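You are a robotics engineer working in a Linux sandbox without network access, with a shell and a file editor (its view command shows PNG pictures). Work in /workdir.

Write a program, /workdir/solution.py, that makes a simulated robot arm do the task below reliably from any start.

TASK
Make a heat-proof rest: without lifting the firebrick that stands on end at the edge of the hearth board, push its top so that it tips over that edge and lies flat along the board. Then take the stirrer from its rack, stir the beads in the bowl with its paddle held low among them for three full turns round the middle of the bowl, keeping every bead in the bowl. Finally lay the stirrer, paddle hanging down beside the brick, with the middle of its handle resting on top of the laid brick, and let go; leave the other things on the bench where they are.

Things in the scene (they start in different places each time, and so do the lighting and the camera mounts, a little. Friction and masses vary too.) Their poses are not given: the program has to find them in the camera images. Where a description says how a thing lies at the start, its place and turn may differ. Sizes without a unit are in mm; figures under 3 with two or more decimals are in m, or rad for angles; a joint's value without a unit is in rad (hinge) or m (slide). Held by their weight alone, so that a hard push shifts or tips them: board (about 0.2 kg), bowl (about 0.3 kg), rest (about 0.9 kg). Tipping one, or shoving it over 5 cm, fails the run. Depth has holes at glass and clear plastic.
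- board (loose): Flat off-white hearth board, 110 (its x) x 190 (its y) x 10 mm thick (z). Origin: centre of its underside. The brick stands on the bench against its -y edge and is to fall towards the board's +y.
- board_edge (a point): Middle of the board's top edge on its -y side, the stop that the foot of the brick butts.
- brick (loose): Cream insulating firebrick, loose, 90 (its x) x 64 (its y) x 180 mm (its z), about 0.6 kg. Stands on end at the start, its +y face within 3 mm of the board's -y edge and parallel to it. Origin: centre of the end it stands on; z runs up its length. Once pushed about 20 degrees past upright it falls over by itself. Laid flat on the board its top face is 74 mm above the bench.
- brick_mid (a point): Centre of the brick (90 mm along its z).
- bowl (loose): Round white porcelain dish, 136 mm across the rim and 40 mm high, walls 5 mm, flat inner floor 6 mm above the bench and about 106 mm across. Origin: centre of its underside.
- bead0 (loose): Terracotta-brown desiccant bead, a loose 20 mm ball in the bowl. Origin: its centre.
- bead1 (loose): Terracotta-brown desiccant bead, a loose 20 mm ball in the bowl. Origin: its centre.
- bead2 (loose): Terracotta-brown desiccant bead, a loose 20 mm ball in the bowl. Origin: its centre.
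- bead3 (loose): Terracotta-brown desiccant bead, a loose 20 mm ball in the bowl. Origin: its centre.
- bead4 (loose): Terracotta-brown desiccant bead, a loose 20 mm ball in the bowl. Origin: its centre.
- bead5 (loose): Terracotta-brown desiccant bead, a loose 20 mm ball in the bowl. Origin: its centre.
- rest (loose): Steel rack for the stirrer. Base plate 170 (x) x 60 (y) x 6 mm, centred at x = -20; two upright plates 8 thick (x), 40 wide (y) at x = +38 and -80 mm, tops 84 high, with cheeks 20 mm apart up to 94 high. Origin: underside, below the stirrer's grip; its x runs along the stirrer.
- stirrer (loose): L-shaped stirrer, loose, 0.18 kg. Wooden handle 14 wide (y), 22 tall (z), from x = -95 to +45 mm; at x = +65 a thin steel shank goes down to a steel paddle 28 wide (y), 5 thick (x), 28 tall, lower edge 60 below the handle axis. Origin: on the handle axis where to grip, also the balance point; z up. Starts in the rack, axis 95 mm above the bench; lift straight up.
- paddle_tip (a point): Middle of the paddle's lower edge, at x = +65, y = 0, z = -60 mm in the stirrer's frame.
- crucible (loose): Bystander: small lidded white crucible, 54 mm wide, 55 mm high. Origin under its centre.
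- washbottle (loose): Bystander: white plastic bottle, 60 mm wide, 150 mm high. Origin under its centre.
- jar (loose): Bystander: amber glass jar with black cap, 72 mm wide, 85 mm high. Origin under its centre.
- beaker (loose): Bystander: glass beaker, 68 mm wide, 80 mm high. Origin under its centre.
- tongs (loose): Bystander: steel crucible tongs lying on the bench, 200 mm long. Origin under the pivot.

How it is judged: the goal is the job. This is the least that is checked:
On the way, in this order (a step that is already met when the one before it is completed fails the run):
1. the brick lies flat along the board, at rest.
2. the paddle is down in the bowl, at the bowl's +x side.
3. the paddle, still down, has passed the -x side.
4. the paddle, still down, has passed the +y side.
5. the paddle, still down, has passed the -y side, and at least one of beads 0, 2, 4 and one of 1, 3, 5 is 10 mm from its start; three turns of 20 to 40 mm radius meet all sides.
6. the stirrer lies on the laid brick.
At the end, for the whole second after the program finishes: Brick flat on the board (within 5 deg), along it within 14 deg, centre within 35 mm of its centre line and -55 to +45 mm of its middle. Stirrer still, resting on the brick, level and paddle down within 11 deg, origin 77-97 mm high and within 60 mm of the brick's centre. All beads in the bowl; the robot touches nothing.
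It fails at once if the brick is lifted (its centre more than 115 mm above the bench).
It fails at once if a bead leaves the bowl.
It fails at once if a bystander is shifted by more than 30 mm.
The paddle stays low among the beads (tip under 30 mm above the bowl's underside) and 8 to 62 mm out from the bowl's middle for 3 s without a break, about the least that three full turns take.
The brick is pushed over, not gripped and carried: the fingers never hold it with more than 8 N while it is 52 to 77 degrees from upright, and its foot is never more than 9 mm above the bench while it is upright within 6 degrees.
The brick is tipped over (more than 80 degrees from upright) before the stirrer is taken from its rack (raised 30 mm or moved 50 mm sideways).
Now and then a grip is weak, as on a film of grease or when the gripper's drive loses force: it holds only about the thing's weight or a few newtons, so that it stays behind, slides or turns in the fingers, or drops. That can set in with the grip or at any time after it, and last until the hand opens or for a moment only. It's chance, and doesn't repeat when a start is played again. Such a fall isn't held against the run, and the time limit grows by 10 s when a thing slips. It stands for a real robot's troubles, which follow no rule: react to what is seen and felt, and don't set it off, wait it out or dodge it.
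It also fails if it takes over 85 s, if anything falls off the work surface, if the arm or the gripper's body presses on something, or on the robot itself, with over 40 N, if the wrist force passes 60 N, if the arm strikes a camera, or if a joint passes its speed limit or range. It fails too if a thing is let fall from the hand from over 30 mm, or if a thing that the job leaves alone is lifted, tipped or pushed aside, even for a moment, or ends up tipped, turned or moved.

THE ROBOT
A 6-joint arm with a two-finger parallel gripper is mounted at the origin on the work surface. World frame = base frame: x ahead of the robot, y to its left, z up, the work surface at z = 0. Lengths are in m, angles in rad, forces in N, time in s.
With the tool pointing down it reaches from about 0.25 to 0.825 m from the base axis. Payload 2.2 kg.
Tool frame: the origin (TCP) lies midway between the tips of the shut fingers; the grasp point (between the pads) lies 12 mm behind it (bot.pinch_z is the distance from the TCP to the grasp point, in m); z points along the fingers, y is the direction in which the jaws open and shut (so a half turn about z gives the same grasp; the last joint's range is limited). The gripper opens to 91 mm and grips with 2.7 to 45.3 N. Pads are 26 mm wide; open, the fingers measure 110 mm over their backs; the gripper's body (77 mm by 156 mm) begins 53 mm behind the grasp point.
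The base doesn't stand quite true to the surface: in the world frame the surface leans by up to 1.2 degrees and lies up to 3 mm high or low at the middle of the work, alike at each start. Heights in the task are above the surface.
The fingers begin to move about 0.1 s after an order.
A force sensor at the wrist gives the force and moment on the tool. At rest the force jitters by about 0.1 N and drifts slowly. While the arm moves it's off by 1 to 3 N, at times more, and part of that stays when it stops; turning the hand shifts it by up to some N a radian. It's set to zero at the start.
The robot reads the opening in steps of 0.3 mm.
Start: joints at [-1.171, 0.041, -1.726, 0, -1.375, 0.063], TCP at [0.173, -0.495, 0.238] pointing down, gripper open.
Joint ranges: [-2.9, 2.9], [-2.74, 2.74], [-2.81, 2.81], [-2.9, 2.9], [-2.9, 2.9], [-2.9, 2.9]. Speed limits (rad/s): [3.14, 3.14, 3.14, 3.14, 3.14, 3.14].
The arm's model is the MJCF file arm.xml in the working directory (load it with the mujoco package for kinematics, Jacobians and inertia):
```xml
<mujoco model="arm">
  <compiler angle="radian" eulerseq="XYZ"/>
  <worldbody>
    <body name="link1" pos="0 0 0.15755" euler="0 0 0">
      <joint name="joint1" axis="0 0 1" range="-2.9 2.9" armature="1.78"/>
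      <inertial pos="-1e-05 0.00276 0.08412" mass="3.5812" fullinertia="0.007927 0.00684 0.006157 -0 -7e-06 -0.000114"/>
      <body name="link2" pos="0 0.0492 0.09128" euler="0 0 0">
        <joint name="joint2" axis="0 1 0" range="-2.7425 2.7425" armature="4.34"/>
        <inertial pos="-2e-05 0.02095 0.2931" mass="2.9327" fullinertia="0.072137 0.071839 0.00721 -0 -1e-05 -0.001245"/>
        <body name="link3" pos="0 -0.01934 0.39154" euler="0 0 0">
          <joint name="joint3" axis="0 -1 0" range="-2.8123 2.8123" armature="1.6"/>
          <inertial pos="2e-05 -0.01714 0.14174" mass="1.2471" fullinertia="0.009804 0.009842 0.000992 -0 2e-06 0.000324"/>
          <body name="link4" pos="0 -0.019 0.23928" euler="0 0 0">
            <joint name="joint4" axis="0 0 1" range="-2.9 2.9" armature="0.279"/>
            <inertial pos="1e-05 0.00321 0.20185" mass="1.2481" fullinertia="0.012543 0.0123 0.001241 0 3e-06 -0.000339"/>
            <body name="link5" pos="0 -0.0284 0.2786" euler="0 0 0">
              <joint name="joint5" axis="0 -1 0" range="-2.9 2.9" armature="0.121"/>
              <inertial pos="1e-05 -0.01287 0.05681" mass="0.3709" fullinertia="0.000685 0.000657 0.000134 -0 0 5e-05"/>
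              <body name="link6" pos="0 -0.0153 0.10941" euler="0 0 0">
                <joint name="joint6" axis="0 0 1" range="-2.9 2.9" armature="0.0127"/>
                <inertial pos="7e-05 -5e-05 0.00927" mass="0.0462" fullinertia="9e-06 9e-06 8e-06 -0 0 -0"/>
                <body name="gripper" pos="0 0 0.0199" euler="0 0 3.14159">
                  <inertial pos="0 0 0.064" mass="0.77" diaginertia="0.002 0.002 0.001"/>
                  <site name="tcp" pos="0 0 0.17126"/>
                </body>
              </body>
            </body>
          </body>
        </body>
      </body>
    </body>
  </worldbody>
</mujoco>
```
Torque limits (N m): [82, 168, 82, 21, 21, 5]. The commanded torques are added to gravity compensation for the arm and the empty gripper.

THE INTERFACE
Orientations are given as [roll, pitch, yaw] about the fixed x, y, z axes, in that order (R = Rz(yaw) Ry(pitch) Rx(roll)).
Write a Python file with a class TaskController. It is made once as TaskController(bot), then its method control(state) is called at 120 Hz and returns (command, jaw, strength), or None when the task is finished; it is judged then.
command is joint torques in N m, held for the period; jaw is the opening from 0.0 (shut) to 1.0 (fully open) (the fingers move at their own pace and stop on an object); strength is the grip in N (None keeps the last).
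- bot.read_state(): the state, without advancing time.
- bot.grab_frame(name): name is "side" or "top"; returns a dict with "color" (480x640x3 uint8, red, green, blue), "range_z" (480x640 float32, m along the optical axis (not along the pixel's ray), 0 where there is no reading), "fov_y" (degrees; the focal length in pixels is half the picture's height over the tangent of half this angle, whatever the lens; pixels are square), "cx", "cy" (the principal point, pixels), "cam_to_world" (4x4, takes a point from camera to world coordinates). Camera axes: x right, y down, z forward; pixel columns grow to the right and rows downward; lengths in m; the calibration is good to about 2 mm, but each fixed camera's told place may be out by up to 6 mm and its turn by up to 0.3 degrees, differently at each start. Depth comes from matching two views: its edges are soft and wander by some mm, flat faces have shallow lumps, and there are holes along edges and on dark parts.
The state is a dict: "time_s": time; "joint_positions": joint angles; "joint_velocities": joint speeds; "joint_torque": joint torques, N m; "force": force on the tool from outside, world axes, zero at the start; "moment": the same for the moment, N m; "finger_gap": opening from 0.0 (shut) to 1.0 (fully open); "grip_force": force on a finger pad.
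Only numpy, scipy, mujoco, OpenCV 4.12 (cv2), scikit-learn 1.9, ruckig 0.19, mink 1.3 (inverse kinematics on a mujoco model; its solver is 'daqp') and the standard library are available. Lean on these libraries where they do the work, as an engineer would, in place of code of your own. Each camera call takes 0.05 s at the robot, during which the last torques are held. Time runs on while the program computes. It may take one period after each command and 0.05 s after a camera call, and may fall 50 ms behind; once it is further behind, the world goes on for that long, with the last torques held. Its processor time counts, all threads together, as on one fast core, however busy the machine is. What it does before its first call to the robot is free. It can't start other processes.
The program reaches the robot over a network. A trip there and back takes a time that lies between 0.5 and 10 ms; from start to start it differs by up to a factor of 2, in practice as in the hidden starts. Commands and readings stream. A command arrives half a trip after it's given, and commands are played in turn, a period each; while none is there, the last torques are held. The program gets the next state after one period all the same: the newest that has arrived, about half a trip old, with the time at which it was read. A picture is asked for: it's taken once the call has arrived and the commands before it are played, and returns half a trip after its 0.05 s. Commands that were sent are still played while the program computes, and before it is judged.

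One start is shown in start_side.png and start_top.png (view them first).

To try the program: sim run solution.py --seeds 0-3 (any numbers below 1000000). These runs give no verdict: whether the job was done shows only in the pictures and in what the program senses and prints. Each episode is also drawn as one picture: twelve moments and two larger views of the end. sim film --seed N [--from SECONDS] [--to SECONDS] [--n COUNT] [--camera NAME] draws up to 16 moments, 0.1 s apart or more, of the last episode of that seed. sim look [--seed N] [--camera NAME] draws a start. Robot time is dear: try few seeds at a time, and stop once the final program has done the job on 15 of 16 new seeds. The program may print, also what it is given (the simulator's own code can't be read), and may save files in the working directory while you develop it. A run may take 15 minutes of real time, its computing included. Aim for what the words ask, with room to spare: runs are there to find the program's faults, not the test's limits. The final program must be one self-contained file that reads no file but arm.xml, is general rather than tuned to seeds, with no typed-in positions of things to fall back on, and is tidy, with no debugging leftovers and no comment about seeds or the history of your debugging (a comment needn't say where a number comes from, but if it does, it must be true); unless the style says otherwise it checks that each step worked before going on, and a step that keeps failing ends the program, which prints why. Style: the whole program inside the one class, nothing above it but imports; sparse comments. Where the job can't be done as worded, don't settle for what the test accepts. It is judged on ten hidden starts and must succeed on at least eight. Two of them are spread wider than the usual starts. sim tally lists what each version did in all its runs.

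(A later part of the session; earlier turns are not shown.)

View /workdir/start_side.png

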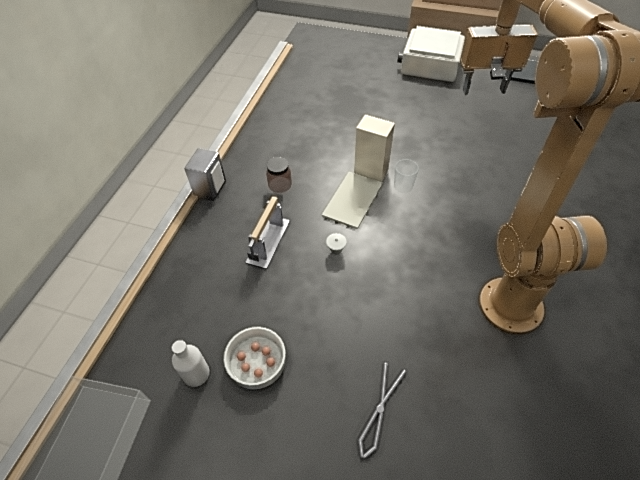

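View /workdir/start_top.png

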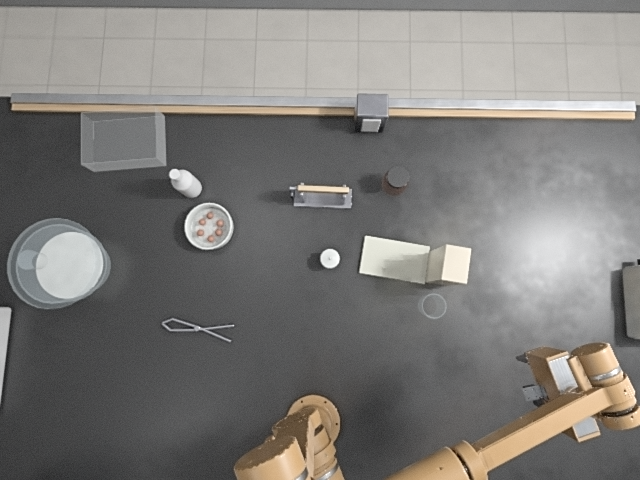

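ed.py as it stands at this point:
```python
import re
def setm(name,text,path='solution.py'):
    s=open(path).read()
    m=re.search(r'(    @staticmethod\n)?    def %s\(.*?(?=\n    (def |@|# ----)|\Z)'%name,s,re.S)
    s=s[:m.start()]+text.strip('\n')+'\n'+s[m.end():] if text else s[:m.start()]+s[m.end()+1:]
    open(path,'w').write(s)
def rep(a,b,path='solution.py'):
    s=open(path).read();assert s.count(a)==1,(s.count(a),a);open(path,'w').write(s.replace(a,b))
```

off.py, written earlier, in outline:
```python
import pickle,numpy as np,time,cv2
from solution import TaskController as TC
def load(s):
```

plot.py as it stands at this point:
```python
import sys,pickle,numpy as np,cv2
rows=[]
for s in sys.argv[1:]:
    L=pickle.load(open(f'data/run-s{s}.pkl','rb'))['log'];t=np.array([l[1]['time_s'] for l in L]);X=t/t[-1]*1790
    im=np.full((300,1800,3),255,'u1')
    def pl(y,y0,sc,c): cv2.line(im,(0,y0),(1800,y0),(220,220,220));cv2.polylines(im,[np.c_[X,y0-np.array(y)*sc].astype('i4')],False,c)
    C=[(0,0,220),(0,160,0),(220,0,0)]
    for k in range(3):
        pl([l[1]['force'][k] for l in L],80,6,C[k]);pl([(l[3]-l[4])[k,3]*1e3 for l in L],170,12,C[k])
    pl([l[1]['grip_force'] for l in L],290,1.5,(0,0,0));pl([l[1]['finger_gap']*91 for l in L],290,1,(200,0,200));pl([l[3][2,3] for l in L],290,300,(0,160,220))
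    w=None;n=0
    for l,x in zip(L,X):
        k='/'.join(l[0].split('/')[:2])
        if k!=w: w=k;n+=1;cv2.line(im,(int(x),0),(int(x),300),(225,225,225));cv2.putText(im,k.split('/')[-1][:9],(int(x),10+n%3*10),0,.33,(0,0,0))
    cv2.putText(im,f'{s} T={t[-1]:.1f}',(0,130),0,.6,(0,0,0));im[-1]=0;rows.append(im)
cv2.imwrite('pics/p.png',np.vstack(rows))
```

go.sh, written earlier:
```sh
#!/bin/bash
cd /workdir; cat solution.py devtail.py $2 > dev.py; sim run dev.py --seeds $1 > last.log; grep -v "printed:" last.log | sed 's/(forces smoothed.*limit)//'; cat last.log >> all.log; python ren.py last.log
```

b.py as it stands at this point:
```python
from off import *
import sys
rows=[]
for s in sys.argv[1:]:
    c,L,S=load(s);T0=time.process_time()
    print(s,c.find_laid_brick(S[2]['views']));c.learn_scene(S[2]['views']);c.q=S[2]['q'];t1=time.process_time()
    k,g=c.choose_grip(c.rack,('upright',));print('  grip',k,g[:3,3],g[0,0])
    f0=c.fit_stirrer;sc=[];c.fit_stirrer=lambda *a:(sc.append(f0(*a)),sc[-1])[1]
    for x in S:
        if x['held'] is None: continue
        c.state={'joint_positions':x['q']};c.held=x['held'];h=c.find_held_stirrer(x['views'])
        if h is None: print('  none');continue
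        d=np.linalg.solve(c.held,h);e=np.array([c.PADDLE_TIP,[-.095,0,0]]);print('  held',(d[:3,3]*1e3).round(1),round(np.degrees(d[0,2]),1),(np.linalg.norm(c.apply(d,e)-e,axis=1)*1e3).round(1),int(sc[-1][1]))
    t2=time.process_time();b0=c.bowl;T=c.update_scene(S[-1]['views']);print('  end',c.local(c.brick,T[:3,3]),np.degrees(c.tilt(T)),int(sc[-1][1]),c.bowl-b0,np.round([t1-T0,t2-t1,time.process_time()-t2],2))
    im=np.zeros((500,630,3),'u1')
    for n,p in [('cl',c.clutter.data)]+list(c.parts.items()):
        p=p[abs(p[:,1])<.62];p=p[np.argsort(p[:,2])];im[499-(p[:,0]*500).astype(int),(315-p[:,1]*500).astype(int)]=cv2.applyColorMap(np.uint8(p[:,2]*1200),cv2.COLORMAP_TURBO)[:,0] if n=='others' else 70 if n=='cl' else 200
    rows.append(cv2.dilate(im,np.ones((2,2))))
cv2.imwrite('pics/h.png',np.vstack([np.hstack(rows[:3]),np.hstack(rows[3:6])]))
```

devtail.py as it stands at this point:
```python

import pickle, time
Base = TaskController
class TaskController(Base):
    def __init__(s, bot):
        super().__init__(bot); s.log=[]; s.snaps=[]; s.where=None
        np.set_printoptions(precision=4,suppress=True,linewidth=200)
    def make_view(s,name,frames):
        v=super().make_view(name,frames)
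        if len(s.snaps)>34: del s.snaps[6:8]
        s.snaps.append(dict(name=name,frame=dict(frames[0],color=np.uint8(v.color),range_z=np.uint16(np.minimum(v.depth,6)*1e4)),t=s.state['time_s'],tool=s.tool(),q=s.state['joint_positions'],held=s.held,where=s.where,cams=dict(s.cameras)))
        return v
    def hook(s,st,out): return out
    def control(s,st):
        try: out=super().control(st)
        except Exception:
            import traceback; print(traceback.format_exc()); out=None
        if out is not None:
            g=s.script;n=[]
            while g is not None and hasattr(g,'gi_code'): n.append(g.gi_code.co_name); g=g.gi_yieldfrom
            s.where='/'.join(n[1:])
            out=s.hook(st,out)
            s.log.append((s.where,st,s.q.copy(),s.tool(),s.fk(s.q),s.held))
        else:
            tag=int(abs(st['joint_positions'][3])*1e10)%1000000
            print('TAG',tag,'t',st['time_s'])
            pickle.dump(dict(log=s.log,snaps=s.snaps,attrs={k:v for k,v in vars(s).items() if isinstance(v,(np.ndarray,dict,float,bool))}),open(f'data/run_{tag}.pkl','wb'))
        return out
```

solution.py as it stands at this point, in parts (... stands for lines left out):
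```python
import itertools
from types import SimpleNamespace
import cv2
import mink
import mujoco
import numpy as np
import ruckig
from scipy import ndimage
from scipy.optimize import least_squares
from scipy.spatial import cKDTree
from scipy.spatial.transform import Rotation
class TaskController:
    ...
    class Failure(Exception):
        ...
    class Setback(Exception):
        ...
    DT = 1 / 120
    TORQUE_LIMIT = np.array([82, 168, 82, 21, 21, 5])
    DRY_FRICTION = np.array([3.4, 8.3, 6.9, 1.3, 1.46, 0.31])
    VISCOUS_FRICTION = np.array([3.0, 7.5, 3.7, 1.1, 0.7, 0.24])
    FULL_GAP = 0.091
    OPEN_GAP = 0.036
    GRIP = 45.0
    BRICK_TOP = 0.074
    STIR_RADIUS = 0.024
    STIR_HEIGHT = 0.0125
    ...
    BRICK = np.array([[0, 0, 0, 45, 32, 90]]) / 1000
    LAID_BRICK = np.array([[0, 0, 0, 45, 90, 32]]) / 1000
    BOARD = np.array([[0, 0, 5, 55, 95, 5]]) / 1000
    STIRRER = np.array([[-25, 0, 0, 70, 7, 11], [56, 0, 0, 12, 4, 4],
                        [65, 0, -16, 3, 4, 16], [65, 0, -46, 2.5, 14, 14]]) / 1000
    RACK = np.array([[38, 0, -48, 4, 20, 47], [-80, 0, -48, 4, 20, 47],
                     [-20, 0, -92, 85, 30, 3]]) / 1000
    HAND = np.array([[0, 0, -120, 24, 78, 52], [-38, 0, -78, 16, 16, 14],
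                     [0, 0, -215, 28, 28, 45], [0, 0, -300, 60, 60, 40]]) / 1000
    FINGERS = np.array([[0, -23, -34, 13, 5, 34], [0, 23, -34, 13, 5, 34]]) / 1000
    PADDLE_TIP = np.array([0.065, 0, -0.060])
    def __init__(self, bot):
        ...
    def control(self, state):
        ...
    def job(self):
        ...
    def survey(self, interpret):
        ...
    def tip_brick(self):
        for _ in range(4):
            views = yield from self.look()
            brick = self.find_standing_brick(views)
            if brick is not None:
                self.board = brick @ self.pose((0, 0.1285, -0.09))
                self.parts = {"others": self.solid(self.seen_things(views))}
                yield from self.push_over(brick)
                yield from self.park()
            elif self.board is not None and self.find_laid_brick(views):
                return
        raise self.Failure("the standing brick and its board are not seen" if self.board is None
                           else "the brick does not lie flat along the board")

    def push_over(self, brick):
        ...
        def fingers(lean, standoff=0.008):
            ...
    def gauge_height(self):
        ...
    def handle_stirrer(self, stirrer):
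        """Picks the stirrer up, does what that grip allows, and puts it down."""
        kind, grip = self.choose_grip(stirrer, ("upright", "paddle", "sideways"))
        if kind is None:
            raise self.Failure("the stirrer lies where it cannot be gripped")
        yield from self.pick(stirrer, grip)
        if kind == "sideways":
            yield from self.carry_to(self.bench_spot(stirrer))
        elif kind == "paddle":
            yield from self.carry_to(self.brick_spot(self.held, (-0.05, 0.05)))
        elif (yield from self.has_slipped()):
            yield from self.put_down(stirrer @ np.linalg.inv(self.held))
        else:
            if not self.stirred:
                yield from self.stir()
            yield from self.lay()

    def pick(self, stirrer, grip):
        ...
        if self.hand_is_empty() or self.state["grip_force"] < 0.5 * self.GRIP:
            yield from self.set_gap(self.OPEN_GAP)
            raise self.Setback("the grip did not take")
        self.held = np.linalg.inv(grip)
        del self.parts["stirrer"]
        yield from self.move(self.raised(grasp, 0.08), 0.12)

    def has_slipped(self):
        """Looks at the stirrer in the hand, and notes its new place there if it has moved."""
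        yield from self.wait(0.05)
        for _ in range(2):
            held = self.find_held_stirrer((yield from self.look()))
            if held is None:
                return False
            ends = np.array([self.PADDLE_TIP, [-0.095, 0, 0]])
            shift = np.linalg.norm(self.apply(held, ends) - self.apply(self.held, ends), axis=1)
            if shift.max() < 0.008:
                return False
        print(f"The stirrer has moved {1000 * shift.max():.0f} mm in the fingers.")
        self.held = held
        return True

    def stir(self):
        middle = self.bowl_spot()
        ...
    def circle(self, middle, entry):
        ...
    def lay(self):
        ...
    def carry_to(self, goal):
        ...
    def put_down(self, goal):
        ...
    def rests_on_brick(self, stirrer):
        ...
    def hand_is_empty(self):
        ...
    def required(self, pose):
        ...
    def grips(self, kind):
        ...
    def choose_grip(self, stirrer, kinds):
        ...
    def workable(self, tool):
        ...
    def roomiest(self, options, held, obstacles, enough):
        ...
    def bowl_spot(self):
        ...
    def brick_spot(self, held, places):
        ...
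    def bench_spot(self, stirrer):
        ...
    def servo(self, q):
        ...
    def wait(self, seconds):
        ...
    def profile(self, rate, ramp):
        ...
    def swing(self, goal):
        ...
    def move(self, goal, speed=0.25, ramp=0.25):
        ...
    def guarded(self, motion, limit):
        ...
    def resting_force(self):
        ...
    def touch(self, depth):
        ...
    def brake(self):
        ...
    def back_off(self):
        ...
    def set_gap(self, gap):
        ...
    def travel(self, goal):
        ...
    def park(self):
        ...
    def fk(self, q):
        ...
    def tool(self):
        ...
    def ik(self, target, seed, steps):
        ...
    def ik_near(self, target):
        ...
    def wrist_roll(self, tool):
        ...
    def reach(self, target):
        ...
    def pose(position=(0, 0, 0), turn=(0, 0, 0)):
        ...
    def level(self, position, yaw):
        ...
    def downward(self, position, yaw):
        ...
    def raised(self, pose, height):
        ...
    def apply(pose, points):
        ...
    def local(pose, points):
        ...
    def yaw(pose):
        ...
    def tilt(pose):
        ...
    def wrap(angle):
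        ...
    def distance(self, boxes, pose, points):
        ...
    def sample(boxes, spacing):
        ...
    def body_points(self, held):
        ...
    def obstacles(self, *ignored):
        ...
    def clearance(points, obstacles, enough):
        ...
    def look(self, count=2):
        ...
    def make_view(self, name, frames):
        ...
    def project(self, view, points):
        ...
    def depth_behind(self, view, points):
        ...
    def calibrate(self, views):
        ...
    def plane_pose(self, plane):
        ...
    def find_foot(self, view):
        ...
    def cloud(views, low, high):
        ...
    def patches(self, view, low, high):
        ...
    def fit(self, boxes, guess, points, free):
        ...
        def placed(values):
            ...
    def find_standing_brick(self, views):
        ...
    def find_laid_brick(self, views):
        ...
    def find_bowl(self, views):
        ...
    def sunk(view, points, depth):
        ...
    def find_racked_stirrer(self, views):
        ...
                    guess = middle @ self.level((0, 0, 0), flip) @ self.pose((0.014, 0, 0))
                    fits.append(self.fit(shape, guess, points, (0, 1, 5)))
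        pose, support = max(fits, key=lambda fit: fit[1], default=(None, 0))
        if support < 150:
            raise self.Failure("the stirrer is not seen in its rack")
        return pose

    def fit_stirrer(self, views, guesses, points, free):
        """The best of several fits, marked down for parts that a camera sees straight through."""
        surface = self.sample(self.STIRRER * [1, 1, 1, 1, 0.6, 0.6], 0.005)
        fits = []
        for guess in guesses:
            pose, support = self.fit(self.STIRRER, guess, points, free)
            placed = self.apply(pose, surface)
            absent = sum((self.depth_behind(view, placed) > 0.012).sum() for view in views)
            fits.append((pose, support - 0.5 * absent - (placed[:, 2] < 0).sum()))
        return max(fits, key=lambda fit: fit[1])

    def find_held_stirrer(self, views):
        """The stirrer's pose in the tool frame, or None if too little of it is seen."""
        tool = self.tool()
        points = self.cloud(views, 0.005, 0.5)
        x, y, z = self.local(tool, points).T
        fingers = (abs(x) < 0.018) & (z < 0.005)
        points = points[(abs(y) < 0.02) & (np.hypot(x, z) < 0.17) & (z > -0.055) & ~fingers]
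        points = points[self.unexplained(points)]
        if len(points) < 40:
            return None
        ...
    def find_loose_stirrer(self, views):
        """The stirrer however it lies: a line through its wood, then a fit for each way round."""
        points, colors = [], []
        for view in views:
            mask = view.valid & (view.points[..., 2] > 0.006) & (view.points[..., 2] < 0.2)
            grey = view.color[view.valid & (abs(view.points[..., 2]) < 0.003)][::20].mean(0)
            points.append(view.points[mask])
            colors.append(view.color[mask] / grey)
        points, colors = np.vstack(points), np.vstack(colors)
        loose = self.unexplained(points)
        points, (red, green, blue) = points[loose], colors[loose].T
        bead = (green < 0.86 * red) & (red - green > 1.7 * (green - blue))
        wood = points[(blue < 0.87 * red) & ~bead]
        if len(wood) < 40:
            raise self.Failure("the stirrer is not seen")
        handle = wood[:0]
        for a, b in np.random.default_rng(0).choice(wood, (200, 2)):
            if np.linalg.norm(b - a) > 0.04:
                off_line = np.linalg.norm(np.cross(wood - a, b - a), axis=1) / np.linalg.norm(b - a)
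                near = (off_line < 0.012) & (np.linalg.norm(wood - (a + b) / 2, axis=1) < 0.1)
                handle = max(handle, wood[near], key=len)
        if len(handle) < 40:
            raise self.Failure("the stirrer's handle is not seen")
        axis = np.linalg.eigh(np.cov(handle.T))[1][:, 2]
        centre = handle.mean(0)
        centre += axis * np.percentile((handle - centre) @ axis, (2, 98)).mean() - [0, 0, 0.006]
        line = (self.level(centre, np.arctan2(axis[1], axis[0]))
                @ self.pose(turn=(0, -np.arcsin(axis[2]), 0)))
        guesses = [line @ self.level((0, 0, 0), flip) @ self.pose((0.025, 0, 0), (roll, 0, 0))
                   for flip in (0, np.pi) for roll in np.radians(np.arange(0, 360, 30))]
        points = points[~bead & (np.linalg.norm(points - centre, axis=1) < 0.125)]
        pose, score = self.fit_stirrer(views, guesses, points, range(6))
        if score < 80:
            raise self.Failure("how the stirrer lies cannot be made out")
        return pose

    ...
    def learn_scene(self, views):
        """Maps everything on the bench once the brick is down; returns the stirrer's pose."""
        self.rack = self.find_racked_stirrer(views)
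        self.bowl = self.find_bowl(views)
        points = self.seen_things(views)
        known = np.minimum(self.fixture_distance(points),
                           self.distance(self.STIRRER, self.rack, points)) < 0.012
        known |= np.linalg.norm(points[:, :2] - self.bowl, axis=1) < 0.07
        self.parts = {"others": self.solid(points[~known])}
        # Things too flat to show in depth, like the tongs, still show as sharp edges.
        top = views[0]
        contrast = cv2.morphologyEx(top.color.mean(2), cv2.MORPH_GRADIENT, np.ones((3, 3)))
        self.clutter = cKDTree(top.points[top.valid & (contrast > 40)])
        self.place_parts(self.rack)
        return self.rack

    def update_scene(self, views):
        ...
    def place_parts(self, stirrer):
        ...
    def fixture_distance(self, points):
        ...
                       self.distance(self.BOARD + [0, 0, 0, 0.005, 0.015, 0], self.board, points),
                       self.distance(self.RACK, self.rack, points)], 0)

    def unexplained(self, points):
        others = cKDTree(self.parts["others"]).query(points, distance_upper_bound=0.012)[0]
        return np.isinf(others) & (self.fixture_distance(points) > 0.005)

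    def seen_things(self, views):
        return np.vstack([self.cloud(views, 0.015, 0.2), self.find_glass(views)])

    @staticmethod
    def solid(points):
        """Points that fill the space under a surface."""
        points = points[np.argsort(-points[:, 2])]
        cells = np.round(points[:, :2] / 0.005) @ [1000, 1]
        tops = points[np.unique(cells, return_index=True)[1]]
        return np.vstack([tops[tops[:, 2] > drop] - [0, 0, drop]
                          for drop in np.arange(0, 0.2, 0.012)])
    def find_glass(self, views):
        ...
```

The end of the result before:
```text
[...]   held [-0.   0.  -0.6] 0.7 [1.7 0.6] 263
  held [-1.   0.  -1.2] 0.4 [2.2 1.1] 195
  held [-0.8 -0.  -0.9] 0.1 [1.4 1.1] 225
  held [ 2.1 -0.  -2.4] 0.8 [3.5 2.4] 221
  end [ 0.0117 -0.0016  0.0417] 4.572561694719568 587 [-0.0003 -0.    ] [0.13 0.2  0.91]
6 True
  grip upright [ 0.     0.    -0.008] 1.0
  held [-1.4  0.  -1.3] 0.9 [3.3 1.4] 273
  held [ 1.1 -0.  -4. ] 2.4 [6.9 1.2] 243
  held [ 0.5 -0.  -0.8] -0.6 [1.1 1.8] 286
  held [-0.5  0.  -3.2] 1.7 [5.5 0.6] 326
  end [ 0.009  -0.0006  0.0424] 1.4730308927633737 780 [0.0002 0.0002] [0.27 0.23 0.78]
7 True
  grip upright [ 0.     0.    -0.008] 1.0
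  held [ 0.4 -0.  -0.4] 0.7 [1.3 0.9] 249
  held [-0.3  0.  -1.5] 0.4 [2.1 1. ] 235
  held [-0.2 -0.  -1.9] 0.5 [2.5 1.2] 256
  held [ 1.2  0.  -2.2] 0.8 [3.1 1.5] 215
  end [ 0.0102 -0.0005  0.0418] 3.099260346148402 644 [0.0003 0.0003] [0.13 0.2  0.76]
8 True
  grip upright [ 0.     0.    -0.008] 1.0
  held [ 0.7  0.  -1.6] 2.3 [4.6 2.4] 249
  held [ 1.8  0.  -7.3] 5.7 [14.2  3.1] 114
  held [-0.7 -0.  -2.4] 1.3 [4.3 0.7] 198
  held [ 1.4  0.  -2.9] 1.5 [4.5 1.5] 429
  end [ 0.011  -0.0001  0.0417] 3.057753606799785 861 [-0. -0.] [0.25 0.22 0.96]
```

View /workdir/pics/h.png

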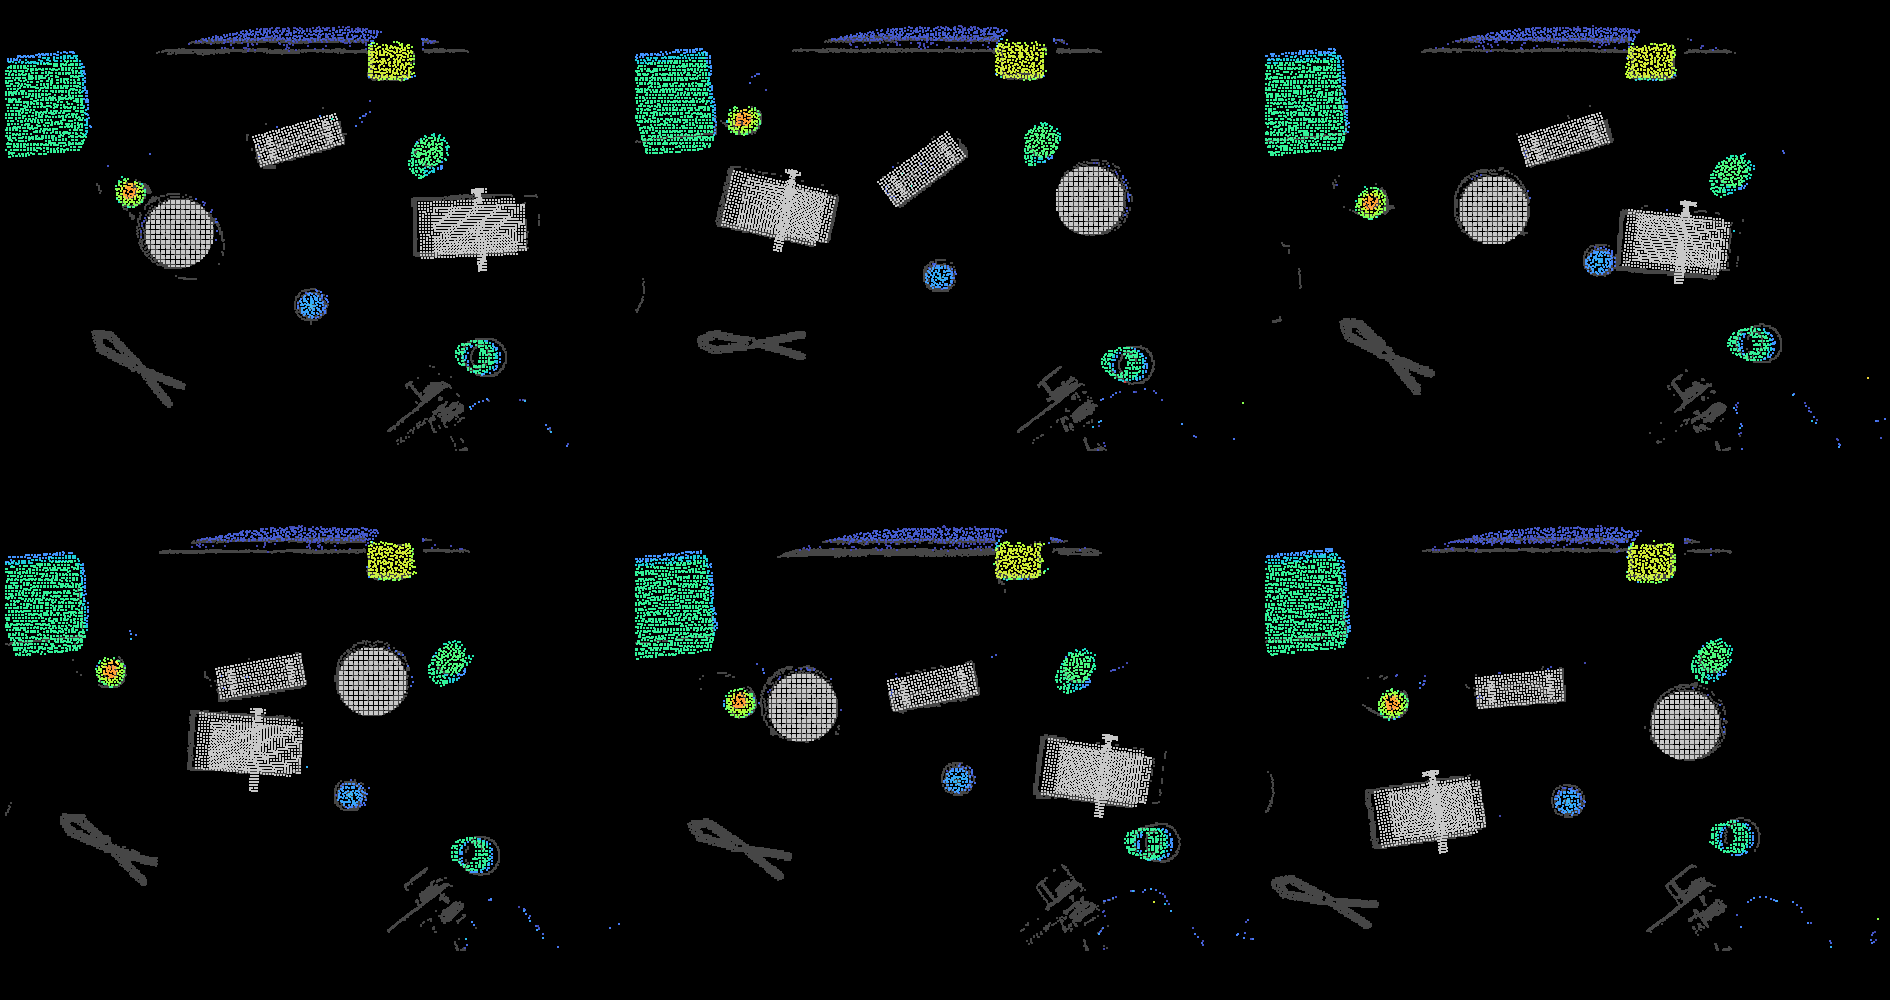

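```bash
cd /workdir; cat > e3.py <<'E'
from ed import *
setm('seen_things','''
    def seen_things(self, views):
        points = self.cloud(views, 0.015, 0.2)
        spread = cKDTree(points).query(points, [14])[0][:, 0]
        return np.vstack([points[spread < 0.009], self.find_glass(views)])
''')
setm('fit_stirrer','''
    def fit_stirrer(self, views, guesses, points, free):
        """The best of the fits from several guesses, and its score."""
        few = points[::len(points) // 400 + 1]
        poses = [self.fit(self.STIRRER, guess, few, free)[0] for guess in guesses]
        best = max(poses, key=lambda pose: self.stirrer_score(views, pose, points))
        best = self.fit(self.STIRRER, best, points, free)[0]
        return best, self.stirrer_score(views, best, points)

    def stirrer_score(self, views, pose, points):
        """Points on the stirrer, less its parts that are seen through or under the bench."""
        support = np.exp(-(self.distance(self.STIRRER, pose, points) / 0.004) ** 2).sum()
        core = self.apply(pose, self.sample(self.STIRRER * [1, 1, 1, 1, 0.6, 0.6], 0.005))
        absent = sum((self.depth_behind(view, core) > 0.012).sum() for view in views)
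        return support - 0.5 * absent - (core[:, 2] < 0).sum()
''')
setm('find_held_stirrer','''
    def find_slip(self, views):
        """The stirrer's new pose in the tool frame, or None unless it has clearly moved."""
        tool = self.tool()
        points = self.cloud(views, 0.005, 0.5)
        x, y, z = self.local(tool, points).T
        fingers = (abs(x) < 0.018) & (z < 0.005)
        points = points[(abs(y) < 0.02) & (np.hypot(x, z) < 0.17) & (z > -0.055) & ~fingers]
        points = points[self.unexplained(points)]
        if len(points) < 40:
            return None
        expected = tool @ self.held
        guesses = [expected @ self.pose(turn=(0, pitch, 0)) for pitch in (0, 0.4, -0.4, 0.9, -0.9)]
        pose, score = self.fit_stirrer(views, guesses, points, (0, 2, 4))
        ends = np.array([self.PADDLE_TIP, [-0.095, 0, 0]])
        shift = np.linalg.norm(self.apply(pose, ends) - self.apply(expected, ends), axis=1).max()
        gain = score - self.stirrer_score(views, expected, points)
        if score > 30 and shift > 0.007 and gain > max(30, 0.3 * score):
            return np.linalg.solve(tool, pose)
        return None
''')
setm('has_slipped','''
    def has_slipped(self):
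        """Looks at the stirrer in the hand, and notes its new place there if it has moved."""
        yield from self.wait(0.05)
        for count in (2, 3):
            held = self.find_slip((yield from self.look(count)))
            if held is None:
                return False
        print("Recovering: the stirrer has moved in the fingers.")
        self.held = held
        return True
''')
rep("0.1 * v]","0.8 * v]")
E
python e3.py; cat > b.py <<'E'
from off import *
import sys
for s in sys.argv[1:]:
    c,L,S=load(s);c.learn_scene(S[2]['views'])
    f0=c.fit_stirrer;sc=[]
    def f(v,g,p,fr): r=f0(v,g,p,fr);sc.append((r,c.stirrer_score(v,g[0],p)));return r
    c.fit_stirrer=f
    for x in S:
        if x['held'] is None: continue
        c.state={'joint_positions':x['q']};o=[]
        for P in [np.eye(4)]+[c.pose(turn=(0,a,0)) for a in (.1,-.1,.17,-.17,.6)]+[c.pose(p) for p in ((0,0,.009),(.012,0,0),(-.012,0,0))]:
            c.held=x['held']@P;h=c.find_slip(x['views']);(T,a),b=sc[-1]
            d=np.linalg.solve(c.tool()@x['held'],T);o.append('%s %.2f e%2.0f'%('-' if h is None else 'S',1-b/a,np.linalg.norm(c.apply(d,c.PADDLE_TIP)-c.PADDLE_TIP)*1e3))
        print(s,' | '.join(o))
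    t2=time.process_time();T=c.update_scene(S[-1]['views']);print('  end',c.local(c.brick,T[:3,3]),np.degrees(c.tilt(T)),time.process_time()-t2)
E
python b.py 3 4 5 6 7 8
```

```text
3 - 0.01 e 2 | - 0.20 e 2 | S 0.31 e 2 | S 0.46 e 2 | S 0.63 e 2 | S 1.35 e 2 | S 0.42 e 2 | S 0.44 e 2 | S 0.44 e 2
3 - 0.01 e 4 | S 0.33 e 4 | S 0.38 e 4 | S 0.59 e 4 | S 0.71 e 4 | S 1.41 e 4 | S 0.46 e 4 | S 0.33 e 4 | S 0.37 e 4
3 - 0.09 e 2 | - 0.30 e 2 | S 0.36 e 3 | S 0.52 e 2 | S 0.68 e 2 | S 1.36 e 2 | S 0.48 e 2 | S 0.40 e 4 | S 0.47 e 2
3 - -0.01 e 5 | - 0.26 e 5 | S 0.47 e 5 | S 0.51 e 5 | S 0.81 e 4 | S 1.34 e 5 | S 0.40 e 4 | S 0.52 e 6 | S 0.43 e 5
  end [ 0.0123 -0.001   0.0411] 3.5236214573993925 0.3752492629999997
4 - 0.03 e 2 | S 0.33 e 2 | S 0.30 e 2 | S 0.56 e 2 | S 0.51 e 2 | S 1.45 e 2 | S 0.44 e 2 | S 0.51 e 2 | S 0.50 e 2
4 - -0.01 e 9 | S 0.39 e 9 | S 0.47 e 9 | S 0.67 e 9 | S 0.84 e 9 | S 1.84 e 9 | S 0.44 e 9 | S 0.41 e 9 | S 0.59 e 9
4 - 0.08 e 4 | S 0.32 e 4 | S 0.49 e 4 | S 0.59 e 4 | S 0.89 e 4 | S 1.65 e 4 | S 0.59 e 4 | S 0.50 e 4 | S 0.62 e 4
4 - 0.03 e 3 | - 0.26 e 3 | S 0.46 e 3 | S 0.38 e 3 | S 0.65 e 3 | S 1.06 e 3 | S 0.39 e 3 | - 0.13 e 3 | - 0.12 e 3
  end [0.0139 0.0015 0.0418] 1.10448004427688 0.47104440100000033
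5 - 0.00 e 2 | - 0.27 e 2 | S 0.37 e 2 | S 0.51 e 2 | S 0.65 e 2 | S 1.40 e 2 | S 0.32 e 2 | S 0.53 e 2 | S 0.41 e 2
5 - 0.03 e 2 | - 0.23 e 2 | S 0.38 e 2 | S 0.57 e 2 | S 0.69 e 2 | S 1.44 e 2 | S 0.34 e 2 | S 0.66 e 2 | S 0.67 e 2
5 - 0.01 e 1 | - 0.24 e 2 | S 0.33 e 1 | S 0.51 e 2 | S 0.73 e 2 | S 1.42 e 2 | S 0.38 e 1 | S 0.68 e 2 | S 0.53 e 2
5 - 0.07 e 3 | S 0.37 e 3 | S 0.31 e 3 | S 0.61 e 3 | S 0.66 e 3 | S 1.27 e 3 | S 0.45 e 3 | S 0.34 e 3 | S 0.41 e 3
  end [ 0.3535  0.4243 -0.0329] 87.02487590158778 0.39610247599999937
6 - 0.06 e 3 | - 0.19 e 3 | S 0.44 e 3 | S 0.41 e 3 | S 0.85 e 3 | S 1.25 e 3 | S 0.40 e 3 | S 0.71 e 3 | S 0.45 e 3
6 - -0.06 e 7 | S 0.30 e 7 | S 0.35 e 7 | S 0.60 e 7 | S 0.75 e 7 | S 1.68 e 7 | S 0.33 e 7 | S 0.37 e 7 | S 0.33 e 8
6 - 0.03 e 2 | S 0.33 e 2 | S 0.38 e 2 | S 0.59 e 2 | S 0.73 e 2 | S 1.56 e 2 | S 0.45 e 2 | S 0.44 e 2 | S 0.43 e 2
6 - 0.06 e 6 | - 0.27 e 6 | S 0.36 e 6 | S 0.41 e 6 | S 0.67 e 6 | S 1.16 e 6 | S 0.45 e 6 | S 0.38 e 6 | - 0.13 e 6
  end [ 0.3998  0.0976 -0.0356] 85.43490694804576 0.48885615500000057
7 - 0.01 e 1 | - 0.28 e 1 | S 0.39 e 1 | S 0.60 e 1 | S 0.65 e 1 | S 1.34 e 1 | S 0.40 e 1 | S 0.50 e 2 | S 0.53 e 1
7 - -0.01 e 2 | - 0.28 e 2 | - 0.30 e 2 | S 0.59 e 2 | S 0.56 e 2 | S 1.44 e 2 | S 0.38 e 2 | S 0.52 e 2 | S 0.60 e 2
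7 - 0.05 e 2 | - 0.26 e 2 | S 0.39 e 2 | S 0.52 e 2 | S 0.69 e 2 | S 1.39 e 2 | S 0.46 e 2 | S 0.61 e 3 | S 0.63 e 2
7 - 0.03 e 3 | S 0.36 e 3 | S 0.37 e 3 | S 0.57 e 3 | S 0.70 e 3 | S 1.21 e 3 | S 0.46 e 3 | S 0.43 e 3 | S 0.39 e 3
  end [ 0.0103 -0.0005  0.0418] 2.905241936726782 0.37342374199999995
8 - 0.01 e 5 | - 0.24 e 5 | S 0.40 e 5 | S 0.48 e 5 | S 0.71 e 5 | S 1.28 e 5 | S 0.32 e 5 | S 0.63 e 5 | S 0.56 e 5
8 - -0.25 e14 | - 0.18 e14 | S 0.30 e15 | S 0.58 e14 | S 0.89 e14 | S 2.11 e14 | - 0.28 e14 | S 0.52 e14 | S 0.39 e14
8 - 0.07 e 5 | - 0.26 e 5 | S 0.50 e 5 | S 0.46 e 5 | S 0.87 e 5 | S 1.63 e 5 | S 0.42 e 5 | S 0.57 e 5 | S 0.51 e 5
8 - 0.07 e 5 | S 0.39 e 5 | S 0.37 e 5 | S 0.57 e 5 | S 0.70 e 5 | S 1.12 e 5 | S 0.46 e 5 | S 0.44 e 5 | S 0.37 e 5
  end [ 0.011  -0.0001  0.0417] 2.5649004481885425 0.5504035960000007
```

```bash
cd /workdir; python - <<'E'
from ed import *
rep("0.3 * score","0.25 * score")
rep("        loose = self.unexplained(points)\n","        loose = self.unexplained(points) & (np.linalg.norm(points[:, :2], axis=1) < 0.86)\n")
rep("    def hook(s,st,out): return out\n","""    def hook(s,st,out): return out
    def update_scene(s,v):
        b=s.bowl;T=super().update_scene(v);l=np.linalg.solve(s.board,s.brick)
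        print('t %.1f'%s.state['time_s'],'stirred',s.stirred,'on brick',(s.local(s.brick,T[:3,3])*1e3).round(),'up',T[2,:3].round(2),'score',int(s.sc),'bowl moved',((s.bowl-b)*1e3).round(1),'brick',(l[:2,3]*1e3).round(),round(np.degrees(s.yaw(l)),1));return T
    def fit_stirrer(s,*a):
        r=super().fit_stirrer(*a);s.sc=r[1];return r
    def pick(s,T,g):
        if abs(g-s.downward((0,0,-.008),0)).max()>1e-6: print('grip',g[:3,3],g[:3,2].round(2),g[:3,0].round(2))
        yield from super().pick(T,g)
""",'devtail.py')
E
cat > inj.sh <<'E'
#!/bin/bash
# seed phase ticks duration [gap_m]
cat > /workdir/injtail.py <<X
Dev=TaskController
class TaskController(Dev):
    n=0
    def hook(s,st,out):
        if s.held is not None and '$2' in s.where or s.n>$3: s.n+=1
        if $3<s.n<$3+$4: return out[0],${5:-0.02}/0.091,2.7
        return out
X
/workdir/go.sh $1 injtail.py | grep -v -e TAG -e '^1 run'
E
chmod +x inj.sh; ./inj.sh 20 stir/travel/swing 70 25; ./inj.sh 21 stir/guarded 500 25;  ./inj.sh 22 pick/move 25 25
```

```text
seed 20: ran (60.45 s, 2.22 s of it while the program computed)
  peaks : {'wrist_N': 30.27, 'joint_speed': 0.61}
    Recovering: the stirrer slipped out of the fingers.
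    t 20.3 stirred False on brick [180. 343. -15.] up [0.23 0.97 0.1 ] score 844 bowl moved [-0.1  0.4] brick [  1. -23.] 0.5
    grip [ 0.    -0.004 -0.   ] [ 0. -1.  0.] [1. 0. 0.]
    t 33.2 stirred False on brick [ 34. 571. -37.] up [-0.    0.99 -0.14] score 1236 bowl moved [0.4 0. ] brick [  0. -23.] -0.3
    grip [ 0.065  0.    -0.045] [ 0.   -0.74 -0.67] [ 0.    0.67 -0.74]
    t 47.4 stirred False on brick [15. 52. 43.] up [ 0.   -0.03  1.  ] score 667 bowl moved [-0.3 -0. ] brick [  0. -23.] 0.6
    grip [ 0.065  0.    -0.045] [ 0.   -0.74 -0.67] [ 0.    0.67 -0.74]
    t 58.6 stirred False on brick [14. 51. 43.] up [ 0.   -0.06  1.  ] score 663 bowl moved [0.1 0. ] brick [  0. -23.] 0.2
    Giving up: the stirrer lies where it cannot be gripped.
seed 20 drawn, picture: /workdir/pics/film_24_20.png
seed 21: ran (63.59 s, 1.72 s of it while the program computed)
  peaks : {'wrist_N': 8.69, 'joint_speed': 0.61}
    Recovering: the stirrer slipped out of the fingers.
    t 29.0 stirred False on brick [ 118. -556.   -2.] up [ 0.33 -0.03  0.94] score 618 bowl moved [-0.3 -0. ] brick [  2. -24.] -0.2
    Recovering: the stirrer slipped out of the fingers.
    t 36.5 stirred False on brick [ 116. -557.   -2.] up [ 0.34 -0.05  0.94] score 619 bowl moved [0.1 0.3] brick [  2. -25.] 0.1
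    t 61.6 stirred True on brick [-17.  -2.  42.] up [-0.01  0.06  1.  ] score 833 bowl moved [ 0.1 -0.2] brick [  2. -25.] -0.1
    Done.
seed 21 drawn, picture: /workdir/pics/film_25_21.png
seed 22: ran (45.6 s, 1.23 s of it while the program computed)
  peaks : {'wrist_N': 5.49, 'joint_speed': 0.63}
    Recovering: the stirrer slipped out of the fingers.
    t 18.7 stirred False on brick [114. 138.  52.] up [-0.02 -0.04  1.  ] score 466 bowl moved [-0.1 -0.2] brick [  0. -20.] 0.1
    t 43.7 stirred True on brick [13. 12. 42.] up [-0.02 -0.17  0.98] score 631 bowl moved [0.2 0. ] brick [  0. -20.] 0.6
    Done.
seed 22 drawn, picture: /workdir/pics/film_26_22.png
```

View /workdir/pics/film_24_20.png

```bash
cd /workdir; python plot.py 20 21 22; cat > sv.py <<'E'
from off import *
import sys
tiles=[]
for s in sys.argv[1:]:
    c,L,S=load(s)
    for x in [x for x in S if x['t']>14 and x['held'] is None]:
        try: T=c.update_scene(x['views'])
        except c.Failure as e: print(e);continue
        tiles.append(np.vstack([crop(c,v,T[:3,3],[T]) for v in x['views']]))
while len(tiles)%7: tiles.append(tiles[0]*0)
cv2.imwrite('pics/h.png',np.vstack([np.hstack(tiles[i:i+7]) for i in range(0,len(tiles),7)]))
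E
python sv.py 20 21 22; sim tally
```

View /workdir/pics/p.png

View /workdir/pics/h.png

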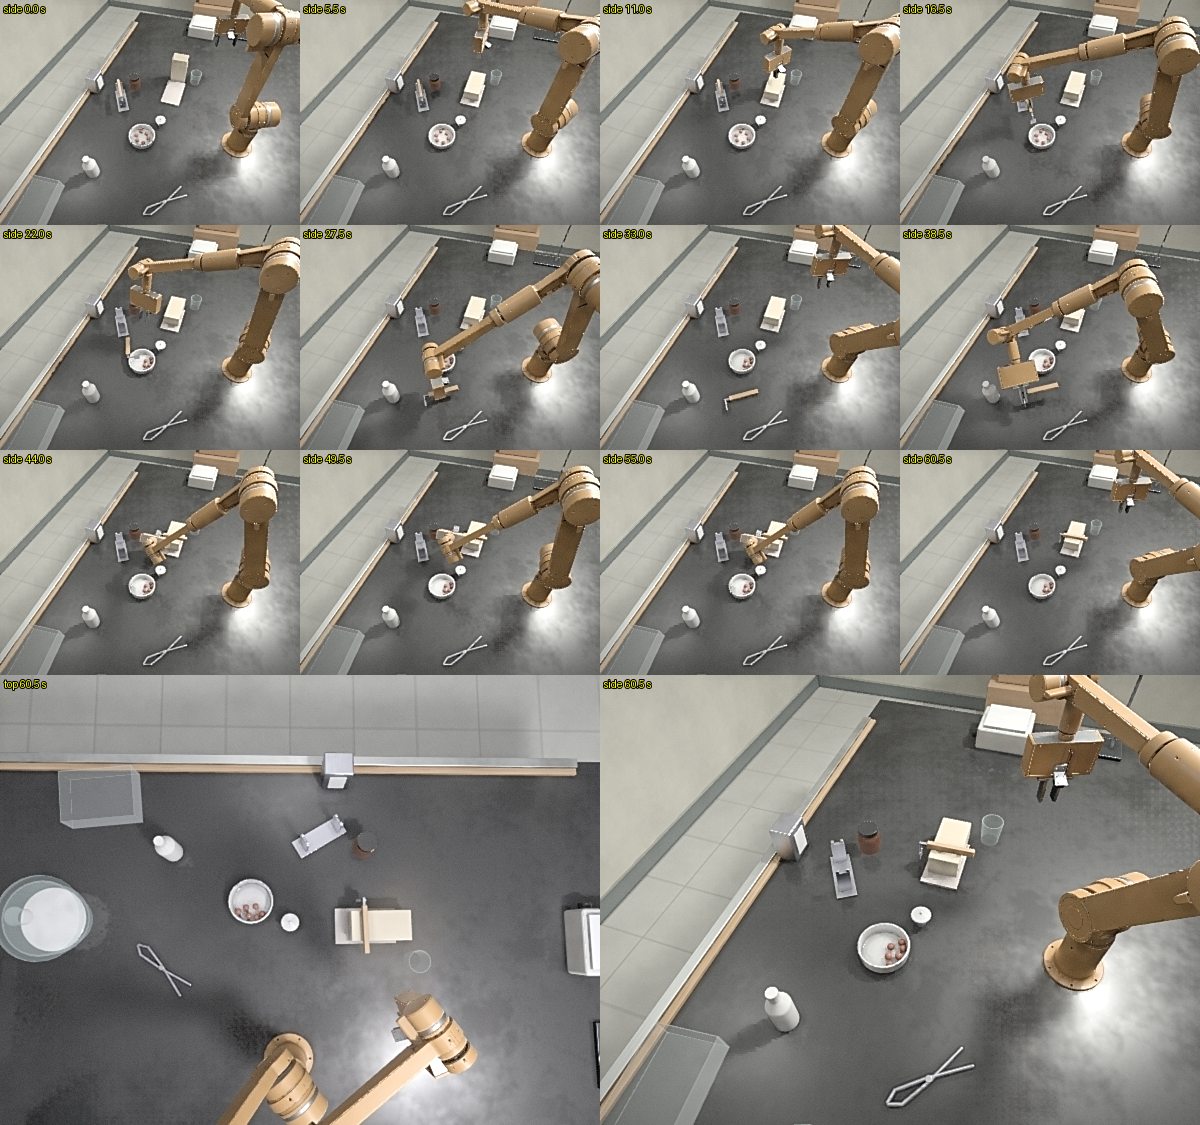

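```text
version 1, capture.py: 12 runs, on seeds 0-11; peak wrist force 0 N, highest fall 0 mm, largest shift of a thing to be left alone 0 mm
version 2, ident.py: 2 runs, on seeds 0-1; peak wrist force 1 N, highest fall 0 mm, largest shift of a thing to be left alone 0 mm
version 3, dev.py: 3 runs, on seeds 0-2; peak wrist force 9 N, highest fall 2 mm, largest shift of a thing to be left alone 0 mm
version 4, dev.py: 6 runs, on seeds 3-8; peak wrist force 8 N, highest fall 2 mm, largest shift of a thing to be left alone 0 mm
version 5, dev.py: 1 runs, on seeds 20; peak wrist force 30 N, highest fall 61 mm, largest shift of a thing to be left alone 2 mm
version 6, dev.py: 1 runs, on seeds 21; peak wrist force 9 N, highest fall 6 mm, largest shift of a thing to be left alone 0 mm
version 7, dev.py: 1 runs, on seeds 22; peak wrist force 6 N, highest fall 10 mm, largest shift of a thing to be left alone 0 mm
The program as it stands hasn't run.
```

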